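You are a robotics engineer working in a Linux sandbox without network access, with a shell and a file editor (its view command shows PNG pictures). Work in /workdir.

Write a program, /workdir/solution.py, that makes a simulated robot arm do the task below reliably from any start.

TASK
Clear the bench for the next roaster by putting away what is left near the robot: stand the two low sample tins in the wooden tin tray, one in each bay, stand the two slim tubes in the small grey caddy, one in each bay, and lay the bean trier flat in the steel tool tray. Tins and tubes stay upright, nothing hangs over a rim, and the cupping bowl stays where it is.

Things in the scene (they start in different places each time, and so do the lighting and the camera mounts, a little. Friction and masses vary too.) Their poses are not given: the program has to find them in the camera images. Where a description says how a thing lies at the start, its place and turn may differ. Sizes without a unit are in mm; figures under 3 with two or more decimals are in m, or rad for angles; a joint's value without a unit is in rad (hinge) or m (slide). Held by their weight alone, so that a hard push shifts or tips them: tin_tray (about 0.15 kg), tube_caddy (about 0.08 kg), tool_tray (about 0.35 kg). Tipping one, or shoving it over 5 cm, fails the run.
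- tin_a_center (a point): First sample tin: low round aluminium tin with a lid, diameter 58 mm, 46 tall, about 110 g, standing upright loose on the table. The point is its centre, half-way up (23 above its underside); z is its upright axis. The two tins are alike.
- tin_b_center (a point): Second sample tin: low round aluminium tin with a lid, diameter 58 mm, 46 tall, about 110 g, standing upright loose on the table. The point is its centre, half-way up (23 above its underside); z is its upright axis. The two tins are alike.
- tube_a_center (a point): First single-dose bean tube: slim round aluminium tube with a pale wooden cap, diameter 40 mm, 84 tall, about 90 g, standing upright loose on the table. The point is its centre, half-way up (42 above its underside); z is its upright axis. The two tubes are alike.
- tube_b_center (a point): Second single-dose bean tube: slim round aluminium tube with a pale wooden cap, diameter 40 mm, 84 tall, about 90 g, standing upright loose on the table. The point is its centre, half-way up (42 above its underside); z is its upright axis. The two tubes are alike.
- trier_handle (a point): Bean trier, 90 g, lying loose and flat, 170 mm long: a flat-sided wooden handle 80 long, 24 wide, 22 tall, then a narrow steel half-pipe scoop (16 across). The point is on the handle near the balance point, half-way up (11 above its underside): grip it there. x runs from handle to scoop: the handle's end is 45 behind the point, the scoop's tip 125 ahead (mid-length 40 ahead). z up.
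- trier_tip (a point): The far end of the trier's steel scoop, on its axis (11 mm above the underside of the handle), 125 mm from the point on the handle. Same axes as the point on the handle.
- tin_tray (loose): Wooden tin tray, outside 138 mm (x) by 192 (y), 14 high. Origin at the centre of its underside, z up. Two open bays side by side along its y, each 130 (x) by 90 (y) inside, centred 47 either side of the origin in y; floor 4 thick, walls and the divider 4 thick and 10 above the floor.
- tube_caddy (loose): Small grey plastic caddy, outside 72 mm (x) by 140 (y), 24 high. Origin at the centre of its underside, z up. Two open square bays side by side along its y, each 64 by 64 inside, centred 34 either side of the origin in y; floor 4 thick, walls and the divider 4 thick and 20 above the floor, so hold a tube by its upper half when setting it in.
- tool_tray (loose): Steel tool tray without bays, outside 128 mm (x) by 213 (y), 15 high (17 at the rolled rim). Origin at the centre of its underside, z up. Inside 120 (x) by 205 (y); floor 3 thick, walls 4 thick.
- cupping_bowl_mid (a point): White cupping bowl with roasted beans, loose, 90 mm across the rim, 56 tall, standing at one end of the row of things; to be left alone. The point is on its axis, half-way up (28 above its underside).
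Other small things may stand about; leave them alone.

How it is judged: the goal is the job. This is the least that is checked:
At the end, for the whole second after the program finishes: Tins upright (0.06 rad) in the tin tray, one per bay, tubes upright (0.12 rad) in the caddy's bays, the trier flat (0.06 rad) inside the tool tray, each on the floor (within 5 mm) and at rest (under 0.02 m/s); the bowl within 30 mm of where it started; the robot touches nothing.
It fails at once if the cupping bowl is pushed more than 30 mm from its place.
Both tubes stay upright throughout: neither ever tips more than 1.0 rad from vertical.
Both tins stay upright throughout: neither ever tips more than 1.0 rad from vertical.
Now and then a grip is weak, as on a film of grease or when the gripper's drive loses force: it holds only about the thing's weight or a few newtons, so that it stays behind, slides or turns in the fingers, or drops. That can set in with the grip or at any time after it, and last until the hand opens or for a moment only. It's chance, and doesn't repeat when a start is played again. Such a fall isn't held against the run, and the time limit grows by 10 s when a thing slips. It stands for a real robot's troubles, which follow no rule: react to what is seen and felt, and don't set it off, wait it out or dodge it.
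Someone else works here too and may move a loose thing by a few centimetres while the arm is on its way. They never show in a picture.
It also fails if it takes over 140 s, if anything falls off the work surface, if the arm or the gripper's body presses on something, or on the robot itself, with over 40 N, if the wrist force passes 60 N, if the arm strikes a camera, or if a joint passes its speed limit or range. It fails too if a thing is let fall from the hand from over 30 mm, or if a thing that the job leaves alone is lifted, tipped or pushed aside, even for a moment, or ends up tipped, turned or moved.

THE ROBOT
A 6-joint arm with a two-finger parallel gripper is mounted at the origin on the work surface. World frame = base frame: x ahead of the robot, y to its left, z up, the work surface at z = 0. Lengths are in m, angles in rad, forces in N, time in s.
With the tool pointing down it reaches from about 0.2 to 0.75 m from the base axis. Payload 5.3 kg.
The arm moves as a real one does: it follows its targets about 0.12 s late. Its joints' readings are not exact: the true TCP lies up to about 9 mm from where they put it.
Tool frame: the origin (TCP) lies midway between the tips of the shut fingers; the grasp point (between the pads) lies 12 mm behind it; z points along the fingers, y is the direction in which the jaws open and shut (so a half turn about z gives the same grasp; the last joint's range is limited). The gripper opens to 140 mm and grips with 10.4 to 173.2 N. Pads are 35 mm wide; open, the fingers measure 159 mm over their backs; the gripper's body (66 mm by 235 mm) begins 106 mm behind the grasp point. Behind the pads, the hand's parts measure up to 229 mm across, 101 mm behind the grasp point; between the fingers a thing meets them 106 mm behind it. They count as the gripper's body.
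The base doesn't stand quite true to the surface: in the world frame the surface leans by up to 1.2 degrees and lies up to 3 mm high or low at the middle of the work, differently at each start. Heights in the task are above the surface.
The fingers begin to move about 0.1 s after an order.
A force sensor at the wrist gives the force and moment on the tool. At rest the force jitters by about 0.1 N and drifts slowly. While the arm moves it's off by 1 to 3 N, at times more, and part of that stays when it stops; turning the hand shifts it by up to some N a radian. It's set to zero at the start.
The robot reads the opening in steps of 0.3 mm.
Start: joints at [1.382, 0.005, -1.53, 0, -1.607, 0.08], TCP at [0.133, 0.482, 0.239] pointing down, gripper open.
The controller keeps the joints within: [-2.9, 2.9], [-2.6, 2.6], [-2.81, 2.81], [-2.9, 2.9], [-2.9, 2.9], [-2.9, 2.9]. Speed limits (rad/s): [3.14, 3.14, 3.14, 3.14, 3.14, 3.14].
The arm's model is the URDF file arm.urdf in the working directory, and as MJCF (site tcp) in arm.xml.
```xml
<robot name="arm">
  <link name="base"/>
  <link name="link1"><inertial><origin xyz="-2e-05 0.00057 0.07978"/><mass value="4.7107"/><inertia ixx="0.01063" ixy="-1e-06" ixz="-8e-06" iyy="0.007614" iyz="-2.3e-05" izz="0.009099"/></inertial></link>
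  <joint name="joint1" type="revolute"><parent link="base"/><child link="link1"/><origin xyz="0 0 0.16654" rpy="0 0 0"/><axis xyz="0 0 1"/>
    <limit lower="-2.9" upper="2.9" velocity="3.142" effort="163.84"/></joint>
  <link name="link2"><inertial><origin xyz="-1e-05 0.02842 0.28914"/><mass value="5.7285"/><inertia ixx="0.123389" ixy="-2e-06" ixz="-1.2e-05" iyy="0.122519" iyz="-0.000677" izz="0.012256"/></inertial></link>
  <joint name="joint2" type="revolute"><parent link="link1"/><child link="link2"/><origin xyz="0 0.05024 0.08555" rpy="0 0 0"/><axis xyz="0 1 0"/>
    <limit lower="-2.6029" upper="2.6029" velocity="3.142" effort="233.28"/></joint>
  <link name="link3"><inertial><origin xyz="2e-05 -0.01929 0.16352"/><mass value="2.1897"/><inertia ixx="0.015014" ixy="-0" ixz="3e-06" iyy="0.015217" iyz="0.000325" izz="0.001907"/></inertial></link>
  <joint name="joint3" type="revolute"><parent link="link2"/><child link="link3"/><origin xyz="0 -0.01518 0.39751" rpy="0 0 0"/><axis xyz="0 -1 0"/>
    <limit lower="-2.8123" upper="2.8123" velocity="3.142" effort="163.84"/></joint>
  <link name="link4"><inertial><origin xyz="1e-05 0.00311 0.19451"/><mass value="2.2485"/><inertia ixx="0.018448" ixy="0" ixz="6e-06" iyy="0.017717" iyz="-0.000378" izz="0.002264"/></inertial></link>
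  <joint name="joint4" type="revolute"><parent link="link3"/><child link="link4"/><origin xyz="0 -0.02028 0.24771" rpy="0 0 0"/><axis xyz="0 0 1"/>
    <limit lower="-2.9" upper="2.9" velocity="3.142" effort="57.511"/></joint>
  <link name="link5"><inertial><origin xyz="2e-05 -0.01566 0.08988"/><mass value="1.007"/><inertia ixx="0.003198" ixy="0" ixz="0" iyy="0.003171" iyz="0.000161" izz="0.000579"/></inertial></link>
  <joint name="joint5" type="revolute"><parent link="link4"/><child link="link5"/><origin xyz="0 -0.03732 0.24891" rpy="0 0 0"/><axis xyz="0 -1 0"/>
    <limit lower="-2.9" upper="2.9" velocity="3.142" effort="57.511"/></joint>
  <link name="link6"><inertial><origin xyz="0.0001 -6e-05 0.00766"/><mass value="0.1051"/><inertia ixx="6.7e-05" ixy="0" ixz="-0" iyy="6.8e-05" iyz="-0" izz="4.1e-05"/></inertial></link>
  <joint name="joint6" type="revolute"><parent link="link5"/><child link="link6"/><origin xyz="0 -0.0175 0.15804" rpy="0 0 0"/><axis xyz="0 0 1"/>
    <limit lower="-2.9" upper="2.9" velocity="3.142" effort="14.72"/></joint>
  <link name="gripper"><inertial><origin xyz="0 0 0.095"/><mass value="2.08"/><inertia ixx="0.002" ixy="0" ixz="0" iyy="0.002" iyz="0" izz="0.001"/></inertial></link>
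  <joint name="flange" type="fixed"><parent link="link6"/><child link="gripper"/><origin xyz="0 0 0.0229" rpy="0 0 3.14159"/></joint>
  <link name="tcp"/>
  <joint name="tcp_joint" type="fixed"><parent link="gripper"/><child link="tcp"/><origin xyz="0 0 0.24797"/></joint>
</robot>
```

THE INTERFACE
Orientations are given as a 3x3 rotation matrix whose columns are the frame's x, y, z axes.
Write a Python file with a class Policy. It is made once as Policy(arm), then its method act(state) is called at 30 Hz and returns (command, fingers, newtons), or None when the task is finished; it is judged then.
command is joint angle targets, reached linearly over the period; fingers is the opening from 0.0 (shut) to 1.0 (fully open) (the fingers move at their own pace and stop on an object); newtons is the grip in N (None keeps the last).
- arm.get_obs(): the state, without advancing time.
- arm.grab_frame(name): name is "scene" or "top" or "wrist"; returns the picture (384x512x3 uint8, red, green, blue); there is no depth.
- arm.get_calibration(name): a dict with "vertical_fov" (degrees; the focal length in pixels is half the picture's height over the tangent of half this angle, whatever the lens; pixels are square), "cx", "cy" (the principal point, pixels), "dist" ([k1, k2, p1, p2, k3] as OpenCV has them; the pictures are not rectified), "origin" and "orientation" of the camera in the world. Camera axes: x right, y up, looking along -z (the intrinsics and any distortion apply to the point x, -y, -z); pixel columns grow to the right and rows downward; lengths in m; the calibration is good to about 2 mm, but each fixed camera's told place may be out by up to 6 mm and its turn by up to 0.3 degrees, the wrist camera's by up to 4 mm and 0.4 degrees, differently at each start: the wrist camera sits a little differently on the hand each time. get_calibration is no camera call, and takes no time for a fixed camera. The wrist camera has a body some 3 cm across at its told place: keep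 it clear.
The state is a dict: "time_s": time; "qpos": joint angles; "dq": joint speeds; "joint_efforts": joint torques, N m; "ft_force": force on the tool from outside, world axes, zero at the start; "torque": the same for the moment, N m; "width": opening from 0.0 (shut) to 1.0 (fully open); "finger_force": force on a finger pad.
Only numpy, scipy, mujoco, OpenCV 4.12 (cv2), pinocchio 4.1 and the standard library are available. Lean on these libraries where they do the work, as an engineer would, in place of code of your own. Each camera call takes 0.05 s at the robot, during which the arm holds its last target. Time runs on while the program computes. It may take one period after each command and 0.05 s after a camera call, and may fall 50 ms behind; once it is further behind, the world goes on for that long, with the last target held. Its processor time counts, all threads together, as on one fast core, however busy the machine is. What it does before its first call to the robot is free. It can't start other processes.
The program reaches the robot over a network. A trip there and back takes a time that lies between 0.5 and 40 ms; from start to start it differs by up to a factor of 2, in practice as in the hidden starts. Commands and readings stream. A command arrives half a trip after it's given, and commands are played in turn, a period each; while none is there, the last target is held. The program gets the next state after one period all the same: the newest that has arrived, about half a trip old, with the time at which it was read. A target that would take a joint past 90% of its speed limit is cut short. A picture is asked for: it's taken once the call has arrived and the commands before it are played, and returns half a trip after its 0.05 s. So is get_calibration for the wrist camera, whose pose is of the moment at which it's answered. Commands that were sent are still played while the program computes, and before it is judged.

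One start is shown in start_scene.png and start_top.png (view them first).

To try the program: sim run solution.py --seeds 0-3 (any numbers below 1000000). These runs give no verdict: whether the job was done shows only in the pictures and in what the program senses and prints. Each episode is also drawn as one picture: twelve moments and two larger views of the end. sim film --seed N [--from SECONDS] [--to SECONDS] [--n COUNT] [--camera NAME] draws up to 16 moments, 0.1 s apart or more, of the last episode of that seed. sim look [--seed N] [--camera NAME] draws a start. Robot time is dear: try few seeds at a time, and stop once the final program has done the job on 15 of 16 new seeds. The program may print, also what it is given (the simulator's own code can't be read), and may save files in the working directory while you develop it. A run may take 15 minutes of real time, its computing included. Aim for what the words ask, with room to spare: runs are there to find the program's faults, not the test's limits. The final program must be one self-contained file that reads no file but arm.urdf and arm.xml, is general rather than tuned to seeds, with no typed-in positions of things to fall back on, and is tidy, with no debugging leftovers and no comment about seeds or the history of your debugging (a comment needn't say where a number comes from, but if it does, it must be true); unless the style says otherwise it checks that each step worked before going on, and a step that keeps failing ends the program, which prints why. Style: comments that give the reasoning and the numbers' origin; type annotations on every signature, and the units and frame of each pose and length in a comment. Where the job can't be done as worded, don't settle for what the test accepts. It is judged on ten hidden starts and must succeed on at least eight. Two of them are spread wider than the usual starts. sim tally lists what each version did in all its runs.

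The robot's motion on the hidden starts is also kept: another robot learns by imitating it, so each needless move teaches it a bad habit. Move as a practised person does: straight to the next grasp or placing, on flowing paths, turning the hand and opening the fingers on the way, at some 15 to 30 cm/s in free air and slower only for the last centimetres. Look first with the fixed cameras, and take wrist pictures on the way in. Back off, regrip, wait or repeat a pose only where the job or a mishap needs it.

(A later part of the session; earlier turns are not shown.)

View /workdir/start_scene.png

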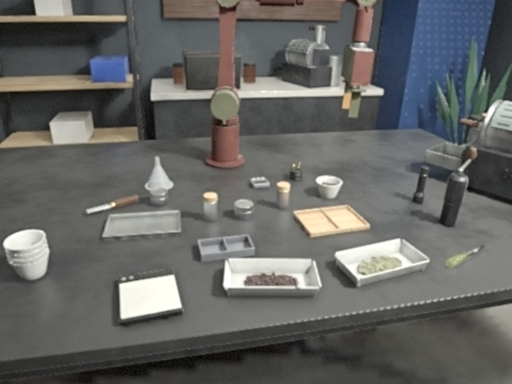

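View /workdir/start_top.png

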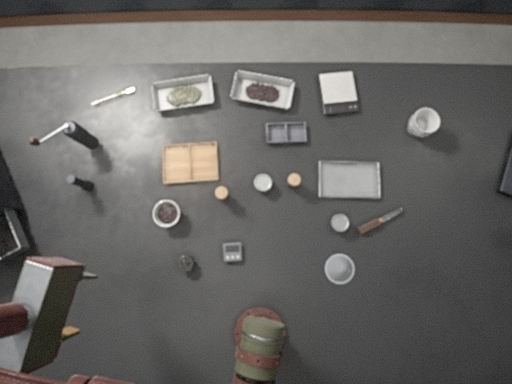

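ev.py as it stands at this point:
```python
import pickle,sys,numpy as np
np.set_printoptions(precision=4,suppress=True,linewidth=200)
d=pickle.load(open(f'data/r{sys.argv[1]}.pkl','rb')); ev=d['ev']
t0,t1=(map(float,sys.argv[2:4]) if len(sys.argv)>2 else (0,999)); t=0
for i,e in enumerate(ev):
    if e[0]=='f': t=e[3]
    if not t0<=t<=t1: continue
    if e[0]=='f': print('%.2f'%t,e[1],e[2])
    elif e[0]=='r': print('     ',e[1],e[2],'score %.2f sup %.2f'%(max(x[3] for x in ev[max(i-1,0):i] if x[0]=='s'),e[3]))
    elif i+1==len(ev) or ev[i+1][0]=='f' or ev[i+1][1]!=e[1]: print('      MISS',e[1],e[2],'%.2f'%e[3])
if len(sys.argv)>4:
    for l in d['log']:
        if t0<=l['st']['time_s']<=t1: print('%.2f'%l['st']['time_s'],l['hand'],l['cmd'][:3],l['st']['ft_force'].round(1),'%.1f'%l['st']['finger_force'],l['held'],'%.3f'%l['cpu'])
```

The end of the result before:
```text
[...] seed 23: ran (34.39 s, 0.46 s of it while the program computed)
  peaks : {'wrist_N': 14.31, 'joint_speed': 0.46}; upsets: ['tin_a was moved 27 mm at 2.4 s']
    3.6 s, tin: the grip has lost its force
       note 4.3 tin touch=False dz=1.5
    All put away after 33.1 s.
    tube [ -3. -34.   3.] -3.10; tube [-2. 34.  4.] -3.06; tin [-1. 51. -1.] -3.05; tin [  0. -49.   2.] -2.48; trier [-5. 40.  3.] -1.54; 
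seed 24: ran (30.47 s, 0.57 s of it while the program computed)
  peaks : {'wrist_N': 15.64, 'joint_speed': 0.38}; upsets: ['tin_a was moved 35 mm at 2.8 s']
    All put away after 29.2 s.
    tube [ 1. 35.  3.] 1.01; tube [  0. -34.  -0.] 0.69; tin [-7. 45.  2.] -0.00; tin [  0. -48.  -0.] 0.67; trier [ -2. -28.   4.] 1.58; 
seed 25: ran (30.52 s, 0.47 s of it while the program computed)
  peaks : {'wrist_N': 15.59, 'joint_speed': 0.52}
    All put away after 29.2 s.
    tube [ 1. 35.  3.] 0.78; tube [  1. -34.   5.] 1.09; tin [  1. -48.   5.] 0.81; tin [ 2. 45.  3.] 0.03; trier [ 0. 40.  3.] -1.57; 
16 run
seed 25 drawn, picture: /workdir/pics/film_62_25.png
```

```bash
cd /workdir; sim film --seed 12 --from 26.7 --to 28.3 --n 16 --camera wrist; python ev.py 19 8.5 10.6; python ev.py 24 25 30;  python ev.py 16 1 30 | grep -e 'tin'
```

```text
picture: /workdir/pics/part_0_12.png
9.28 wrist 17
25.39 wrist 49
      trier [ 0.4018 -0.3512 -0.0003  5.369 ] score 0.82 sup 0.70
      tin [ 0.4314  0.2028  0.0065 -0.    ] score 0.91 sup 0.97
Traceback (most recent call last):
  File "/workdir/ev.py", line 9, in <module>
    elif e[0]=='r': print('     ',e[1],e[2],'score %.2f sup %.2f'%(max(x[3] for x in ev[max(i-1,0):i] if x[0]=='s'),e[3]))
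                                                                   ~~~^^^^^^^^^^^^^^^^^^^^^^^^^^^^^^^^^^^^^^^^^^^^^
ValueError: max() iterable argument is empty
Traceback (most recent call last):
  File "/workdir/ev.py", line 9, in <module>
    elif e[0]=='r': print('     ',e[1],e[2],'score %.2f sup %.2f'%(max(x[3] for x in ev[max(i-1,0):i] if x[0]=='s'),e[3]))
                                                                   ~~~^^^^^^^^^^^^^^^^^^^^^^^^^^^^^^^^^^^^^^^^^^^^^
ValueError: max() iterable argument is empty
Traceback (most recent call last):
  File "/workdir/ev.py", line 9, in <module>
    elif e[0]=='r': print('     ',e[1],e[2],'score %.2f sup %.2f'%(max(x[3] for x in ev[max(i-1,0):i] if x[0]=='s'),e[3]))
                                                                   ~~~^^^^^^^^^^^^^^^^^^^^^^^^^^^^^^^^^^^^^^^^^^^^^
ValueError: max() iterable argument is empty
```

View /workdir/pics/part_0_12.png

```bash
cd /workdir; sed -i "s/max(x\[3\] for x in ev\[max(i-1,0):i\] if x\[0\]=='s')/max([x[3] for x in ev[max(i-1,0):i] if x[0]=='s'],default=0)/" ev.py; python ev.py 19 8.5 10.6; python ev.py 24 25 30;  python ev.py 14 3.9 6 x | cut -c1-120
```

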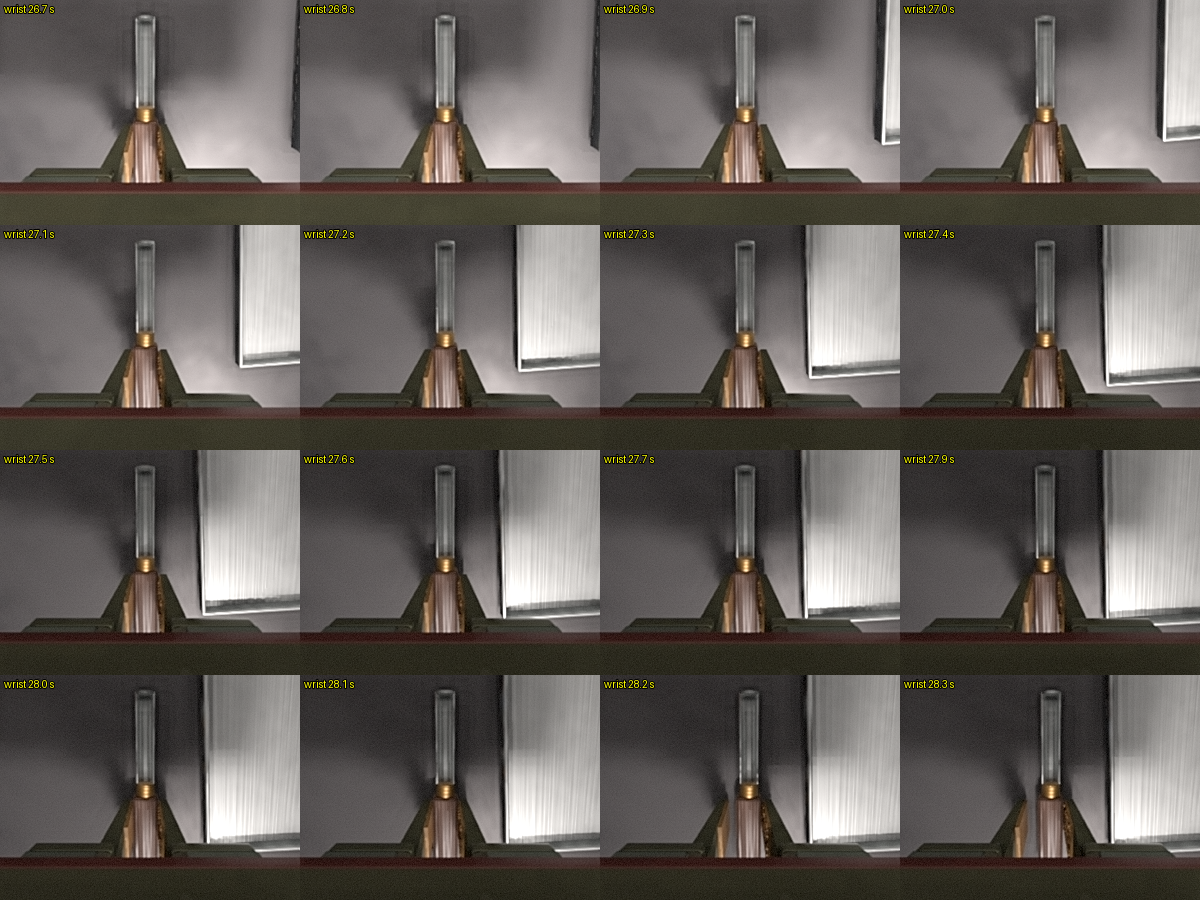

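```text
9.28 wrist 17
      tube [ 0.4312 -0.1093  0.02    0.2543] score 0.00 sup 0.73
      tube [ 0.4241 -0.1135  0.0255  0.2543] score 0.00 sup 0.36
      tube [ 0.4312 -0.1093  0.02    0.2543] score 0.00 sup 0.73
      tube [ 0.429  -0.1102  0.016   0.2543] score 0.00 sup 0.83
      tube [ 0.4276 -0.1108  0.0134  0.2543] score 0.00 sup 0.85
      tube [ 0.4257 -0.1114  0.0101  0.2543] score 0.00 sup 0.84
      tube [ 0.4233 -0.1122  0.0061  0.2543] score 0.00 sup 0.73
      tube [ 0.428  -0.1119  0.0005  0.2543] score 0.00 sup 0.55
      tube [ 0.427  -0.1117 -0.003   0.2543] score 0.00 sup 0.56
      tube [ 0.4264 -0.1117 -0.0059  0.2543] score 0.00 sup 0.52
      tube [ 0.4257 -0.1114 -0.0105  0.2543] score 0.00 sup 0.44
      tube [ 0.4253 -0.111  -0.0146  0.2543] score 0.00 sup 0.33
      tube [ 0.4259 -0.1104 -0.0189  0.2543] score 0.00 sup 0.32
10.27 wrist 19
      tube [ 0.4355 -0.1095  0.0036  0.    ] score 0.71 sup 0.75
      tube [ 0.4334 -0.1096  0.0005  0.2557] score 0.00 sup 0.88
10.42 wrist 21
      tube [ 0.4346 -0.1094  0.0023  0.    ] score 0.89 sup 0.88
      tube [ 0.4341 -0.1095  0.0016  0.2557] score 0.00 sup 0.87
25.39 wrist 49
      trier [ 0.4018 -0.3512 -0.0003  5.369 ] score 0.82 sup 0.70
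      trier [ 0.4018 -0.3512 -0.0003  5.369 ] score 0.00 sup 0.70
      trier [ 0.4009 -0.3517 -0.0003  5.3795] score 0.00 sup 0.79
      trier [ 0.4022 -0.351  -0.0003  5.3637] score 0.00 sup 0.76
      trier [ 0.4008 -0.3518 -0.0003  5.3813] score 0.00 sup 0.77
      trier [ 0.4023 -0.3508 -0.0003  5.362 ] score 0.00 sup 0.71
26.55 wrist 51
      trier [ 0.3975 -0.348   0.0155  5.3779] score 0.00 sup 0.90
27.57 wrist 53
      trier [ 0.5741 -0.2434  0.0542  4.6604] score 0.00 sup 0.61
      tool tray [ 0.5874 -0.2667  0.0025  3.0378] score 1.10 sup 0.54
      tool tray [ 0.5865 -0.2745  0.0025  3.0369] score 0.00 sup 0.68
      tool tray [ 0.5874 -0.2667  0.0025  3.0378] score 0.00 sup 0.55
      tool tray [ 0.5874 -0.2667  0.0025  3.0377] score 0.00 sup 0.55
      tool tray [ 0.5873 -0.2667  0.0025  3.0381] score 0.00 sup 0.55
      tool tray [ 0.5874 -0.2667  0.0025  3.0378] score 0.00 sup 0.54
28.65 wrist 55
      trier [ 0.591  -0.2468  0.0062  4.6127] score 0.70 sup 0.75
      trier [ 0.5921 -0.2353  0.0062  4.6074] score 0.00 sup 0.64
      trier [ 0.5909 -0.2469  0.0062  4.6075] score 0.00 sup 0.61
      trier [ 0.5921 -0.2465  0.0062  4.6485] score 0.00 sup 0.54
      trier [ 0.5909 -0.2468  0.0062  4.6074] score 0.00 sup 0.59
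      trier [ 0.592  -0.2467  0.0062  4.6682] score 0.00 sup 0.56
5.12 wrist 7
      tin [ 0.4489 -0.0362  0.003   0.    ] score 0.95 sup 0.98
      tin [ 0.4489 -0.0362  0.003   1.302 ] score 0.00 sup 0.96
5.28 wrist 9
      tin [ 0.4489 -0.0361  0.0031  0.    ] score 0.96 sup 0.98
      tin [ 0.4489 -0.0361  0.0031  0.    ] score 0.00 sup 0.98
5.96 wrist 11
      tin [ 0.4449 -0.0362  0.0206  1.3018] score 0.00 sup 0.98
3.92 [ 0.4493 -0.0358  0.0202  1.3021 -0.0002  0.0807] [ 0.4492 -0.0359  0.0199] [-0.   0.5  0. ] 0.0 None 0.001
3.96 [ 0.4494 -0.0358  0.0202  1.302  -0.0002  0.0738] [ 0.4492 -0.0359  0.0199] [0.  0.1 0. ] 0.0 None 0.000
3.99 [ 0.4494 -0.0358  0.0201  1.302  -0.0002  0.0655] [ 0.4492 -0.0359  0.0199] [-0.1  0.3  0.1] 0.0 None 0.000
4.03 [ 0.4494 -0.0358  0.0202  1.302  -0.0002  0.0576] [ 0.4492 -0.0359  0.0201] [-0.4  0.3  2.1] 27.3 tin 0.009
4.06 [ 0.4494 -0.0358  0.0201  1.302  -0.0003  0.0576] [ 0.4492 -0.0359  0.0209] [-0.1  0.3  1.2] 24.9 tin 0.001
4.09 [ 0.4494 -0.0358  0.0201  1.302  -0.0003  0.0576] [ 0.4492 -0.0359  0.0224] [-0.1  0.3  1.2] 24.9 tin 0.002
4.12 [ 0.4494 -0.0358  0.0201  1.302  -0.0003  0.0576] [ 0.4492 -0.0359  0.0249] [-0.1  0.4  1.3] 24.9 tin 0.000
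4.16 [ 0.4494 -0.0358  0.0201  1.302  -0.0003  0.0576] [ 0.4492 -0.0359  0.0284] [-0.1  0.3  1.3] 24.9 tin 0.000
4.19 [ 0.4494 -0.0358  0.0201  1.302  -0.0003  0.0576] [ 0.4492 -0.0359  0.0329] [-0.   0.3  1.2] 24.9 tin 0.000
4.22 [ 0.4494 -0.0358  0.0202  1.302  -0.0002  0.0576] [ 0.4492 -0.0359  0.0384] [ 2.7  0.2 -0.4] 16.3 tin 0.001
4.26 [ 0.4482 -0.0358  0.0205  1.302   0.0005  0.0576] [ 0.4492 -0.0359  0.0381] [-0.5  1.  -4.5] 12.1 tin 0.000
4.29 [ 0.4465 -0.0358  0.0224  1.302   0.0016  0.0576] [ 0.4492 -0.0359  0.0374] [-1.5 -0.1 -4.5] 11.3 tin 0.001
4.33 [ 0.4456 -0.0358  0.0255  1.302   0.0023  0.0576] [ 0.4492 -0.0359  0.0359] [-1.2  0.2 -1.7] 11.1 tin 0.000
4.36 [ 0.4458 -0.0358  0.0285  1.302   0.0022  0.0576] [ 0.4492 -0.0359  0.0336] [-0.1  1.2  0.1] 11.0 tin 0.000
4.39 [ 0.4465 -0.0358  0.0305  1.302   0.0018  0.0576] [ 0.4492 -0.0359  0.031 ] [-0.1  0.8 -0.3] 11.0 tin 0.001
4.42 [ 0.4472 -0.0358  0.0313  1.302   0.0014  0.0576] [ 0.4492 -0.0359  0.0284] [ 1.9  0.8 -0.5] 11.0 tin 0.000
4.46 [ 0.4471 -0.0358  0.0313  1.302   0.0014  0.0576] [ 0.4492 -0.0359  0.0262] [-0.7  0.2 -1.4] 11.0 tin 0.000
4.49 [ 0.4472 -0.0358  0.0314  1.302   0.0014  0.0576] [ 0.4492 -0.0359  0.0244] [ 0.6  0.1 -0.2] 11.0 tin 0.000
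4.53 [ 0.4474 -0.0358  0.0313  1.302   0.0013  0.0576] [ 0.4492 -0.0359  0.0231] [-2.9  0.2  0.2] 11.0 tin 0.000
4.56 [ 0.4489 -0.0358  0.0313  1.302   0.0003  0.0576] [ 0.4492 -0.0359  0.0222] [-0.2  0.3  1.6] 11.0 tin 0.000
4.59 [ 0.4505 -0.0358  0.0307  1.302  -0.0008  0.0576] [ 0.4492 -0.0359  0.0215] [0.6 0.6 2.4] 11.0 tin 0.000
4.62 [ 0.4514 -0.0358  0.0298  1.302  -0.0015  0.0576] [ 0.4492 -0.0359  0.0208] [-0.2 -0.   1.6] 11.0 tin 0.003
4.66 [ 0.4518 -0.0358  0.0286  1.302  -0.0018  0.0576] [ 0.4492 -0.0359  0.0203] [-0.1  0.5  0.6] 11.0 tin 0.002
4.69 [ 0.4518 -0.0358  0.0273  1.302  -0.0018  0.0576] [ 0.4492 -0.0359  0.02  ] [-0.6  0.1  0.6] 11.0 tin 0.003
4.72 [ 0.4517 -0.0358  0.0261  1.302  -0.0018  0.0576] [ 0.4492 -0.0359  0.0199] [0.6 0.1 0.8] 11.0 tin 0.000
4.76 [ 0.4516 -0.0358  0.025   1.302  -0.0018  0.0576] [ 0.4492 -0.0359  0.0199] [0.9 0.3 0.8] 11.0 tin 0.001
4.79 [ 0.4514 -0.0358  0.0241  1.302  -0.0017  0.0576] [ 0.4492 -0.0359  0.0199] [0.2 0.7 1. ] 11.0 tin 0.000
4.83 [ 0.4511 -0.0358  0.0233  1.302  -0.0015  0.0576] [ 0.4492 -0.0359  0.0199] [0.3 0.3 0.2] 11.0 tin 0.001
4.86 [ 0.4508 -0.0358  0.0226  1.302  -0.0013  0.0576] [ 0.4492 -0.0359  0.0199] [0.2 0.4 0.6] 11.0 tin 0.000
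4.89 [ 0.4506 -0.0358  0.0221  1.302  -0.0011  0.0576] [ 0.4492 -0.0359  0.0199] [0.1 0.6 0.9] 11.0 tin 0.000
4.92 [ 0.4503 -0.0358  0.0217  1.302  -0.0009  0.0576] [ 0.4492 -0.0359  0.0199] [0.7 0.2 0.6] 11.0 tin 0.002
4.96 [ 0.4501 -0.0358  0.0214  1.302  -0.0008  0.0576] [ 0.4492 -0.0359  0.0199] [0.3 0.  0.7] 11.0 None 0.000
4.99 [ 0.45   -0.0358  0.0211  1.302  -0.0007  0.0576] [ 0.4492 -0.0359  0.0199] [ 0.3 -0.   0.8] 11.0 None 0.001
5.03 [ 0.4499 -0.0358  0.0209  1.302  -0.0006  0.0576] [ 0.4492 -0.0359  0.0199] [ 0.  -0.   0.8] 11.0 None 0.000
5.06 [ 0.4497 -0.0358  0.0207  1.302  -0.0005  0.0576] [ 0.4492 -0.0359  0.0199] [ 0.8 -0.3  0.8] 11.0 None 0.000
5.09 [ 0.4495 -0.0358  0.0205  1.302  -0.0003  0.0609] [ 0.4492 -0.0359  0.0199] [ 0.2  0.3 -0.1] 0.0 None 0.001
5.12 [ 0.4493 -0.0358  0.0203  1.302  -0.0002  0.0678] [ 0.4491 -0.036   0.0199] [0.2 0.2 0.2] 0.0 None 0.174
5.28 [ 0.449  -0.0358  0.0199  1.302   0.      0.0833] [ 0.4491 -0.036   0.0198] [ 0.   0.1 -0.2] 0.0 None 0.056
5.36 [ 0.4489 -0.0358  0.0198  1.302   0.0001  0.084 ] [ 0.449  -0.0361  0.0197] [ 0.2  0.1 -0.2] 0.0 None 0.000
5.39 [ 0.4489 -0.0358  0.0198  1.302   0.0001  0.084 ] [ 0.4489 -0.0361  0.0196] [ 0.2  0.  -0.1] 0.0 None 0.001
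5.42 [ 0.4488 -0.0359  0.0197  1.3019  0.0001  0.084 ] [ 0.4489 -0.0361  0.0195] [-0.  -0.2 -0.3] 0.0 None 0.000
5.46 [ 0.4487 -0.036   0.0196  1.3016  0.0002  0.084 ] [ 0.4489 -0.0361  0.0195] [ 0.1 -0.  -0.2] 0.0 None 0.000
5.49 [ 0.4485 -0.0361  0.0195  1.3016  0.0002  0.0807] [ 0.4489 -0.0361  0.0195] [-0.1  0.1 -0.2] 0.0 None 0.000
5.53 [ 0.4486 -0.0361  0.0194  1.3019  0.0001  0.0738] [ 0.4489 -0.0361  0.0195] [ 0.4 -0.  -0.4] 0.0 None 0.000
5.56 [ 0.4489 -0.0362  0.0194  1.3018 -0.0001  0.0655] [ 0.4489 -0.0361  0.0195] [ 0.6 -0.3 -0.4] 0.0 None 0.000
5.59 [ 0.449  -0.0362  0.0194  1.3018 -0.0001  0.0576] [ 0.4489 -0.0361  0.0198] [-1.9  0.2  1.4] 27.1 tin 0.010
5.62 [ 0.449  -0.0362  0.0194  1.3018 -0.0001  0.0576] [ 0.4489 -0.0361  0.0205] [ 0.3 -0.1  0.3] 24.9 tin 0.001
5.66 [ 0.449  -0.0362  0.0194  1.3018 -0.0001  0.0576] [ 0.4489 -0.0361  0.022 ] [0.1 0.1 0.3] 24.9 tin 0.000
5.69 [ 0.449  -0.0362  0.0194  1.3018 -0.0001  0.0576] [ 0.4489 -0.0361  0.0245] [0.1 0.  0.5] 24.9 tin 0.000
5.72 [ 0.449  -0.0362  0.0194  1.3018 -0.0001  0.0576] [ 0.4489 -0.0361  0.028 ] [0.2 0.1 0.5] 24.9 tin 0.000
5.76 [ 0.449  -0.0362  0.0194  1.3018 -0.0001  0.0576] [ 0.4489 -0.0361  0.0325] [0.2 0.1 0.7] 24.9 tin 0.000
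5.79 [ 0.4489 -0.0362  0.0194  1.3018 -0.0001  0.0576] [ 0.4489 -0.0361  0.038 ] [ 2.7 -0.  -0.9] 24.9 tin 0.000
5.83 [ 0.4477 -0.0362  0.0199  1.3017  0.0007  0.0576] [ 0.4489 -0.0361  0.0445] [ 0.3 -1.  -5.1] 24.9 tin 0.001
5.86 [ 0.446  -0.0362  0.0219  1.3017  0.0017  0.0576] [ 0.4489 -0.0361  0.052 ] [-1.5  0.2 -5.5] 24.9 tin 0.000
5.89 [ 0.4449 -0.0362  0.0257  1.3017  0.0024  0.0576] [ 0.4489 -0.0361  0.0603] [-1.5  1.2 -5.9] 24.9 tin 0.000
5.92 [ 0.4448 -0.0362  0.0308  1.3017  0.0027  0.0576] [ 0.4489 -0.0361  0.069 ] [-2.4  0.4 -4.3] 24.9 tin 0.001
5.96 [ 0.445  -0.0362  0.037   1.3018  0.0026  0.0576] [ 0.4489 -0.0361  0.078 ] [-1.8  1.3 -3.6] 24.9 tin 0.011
```

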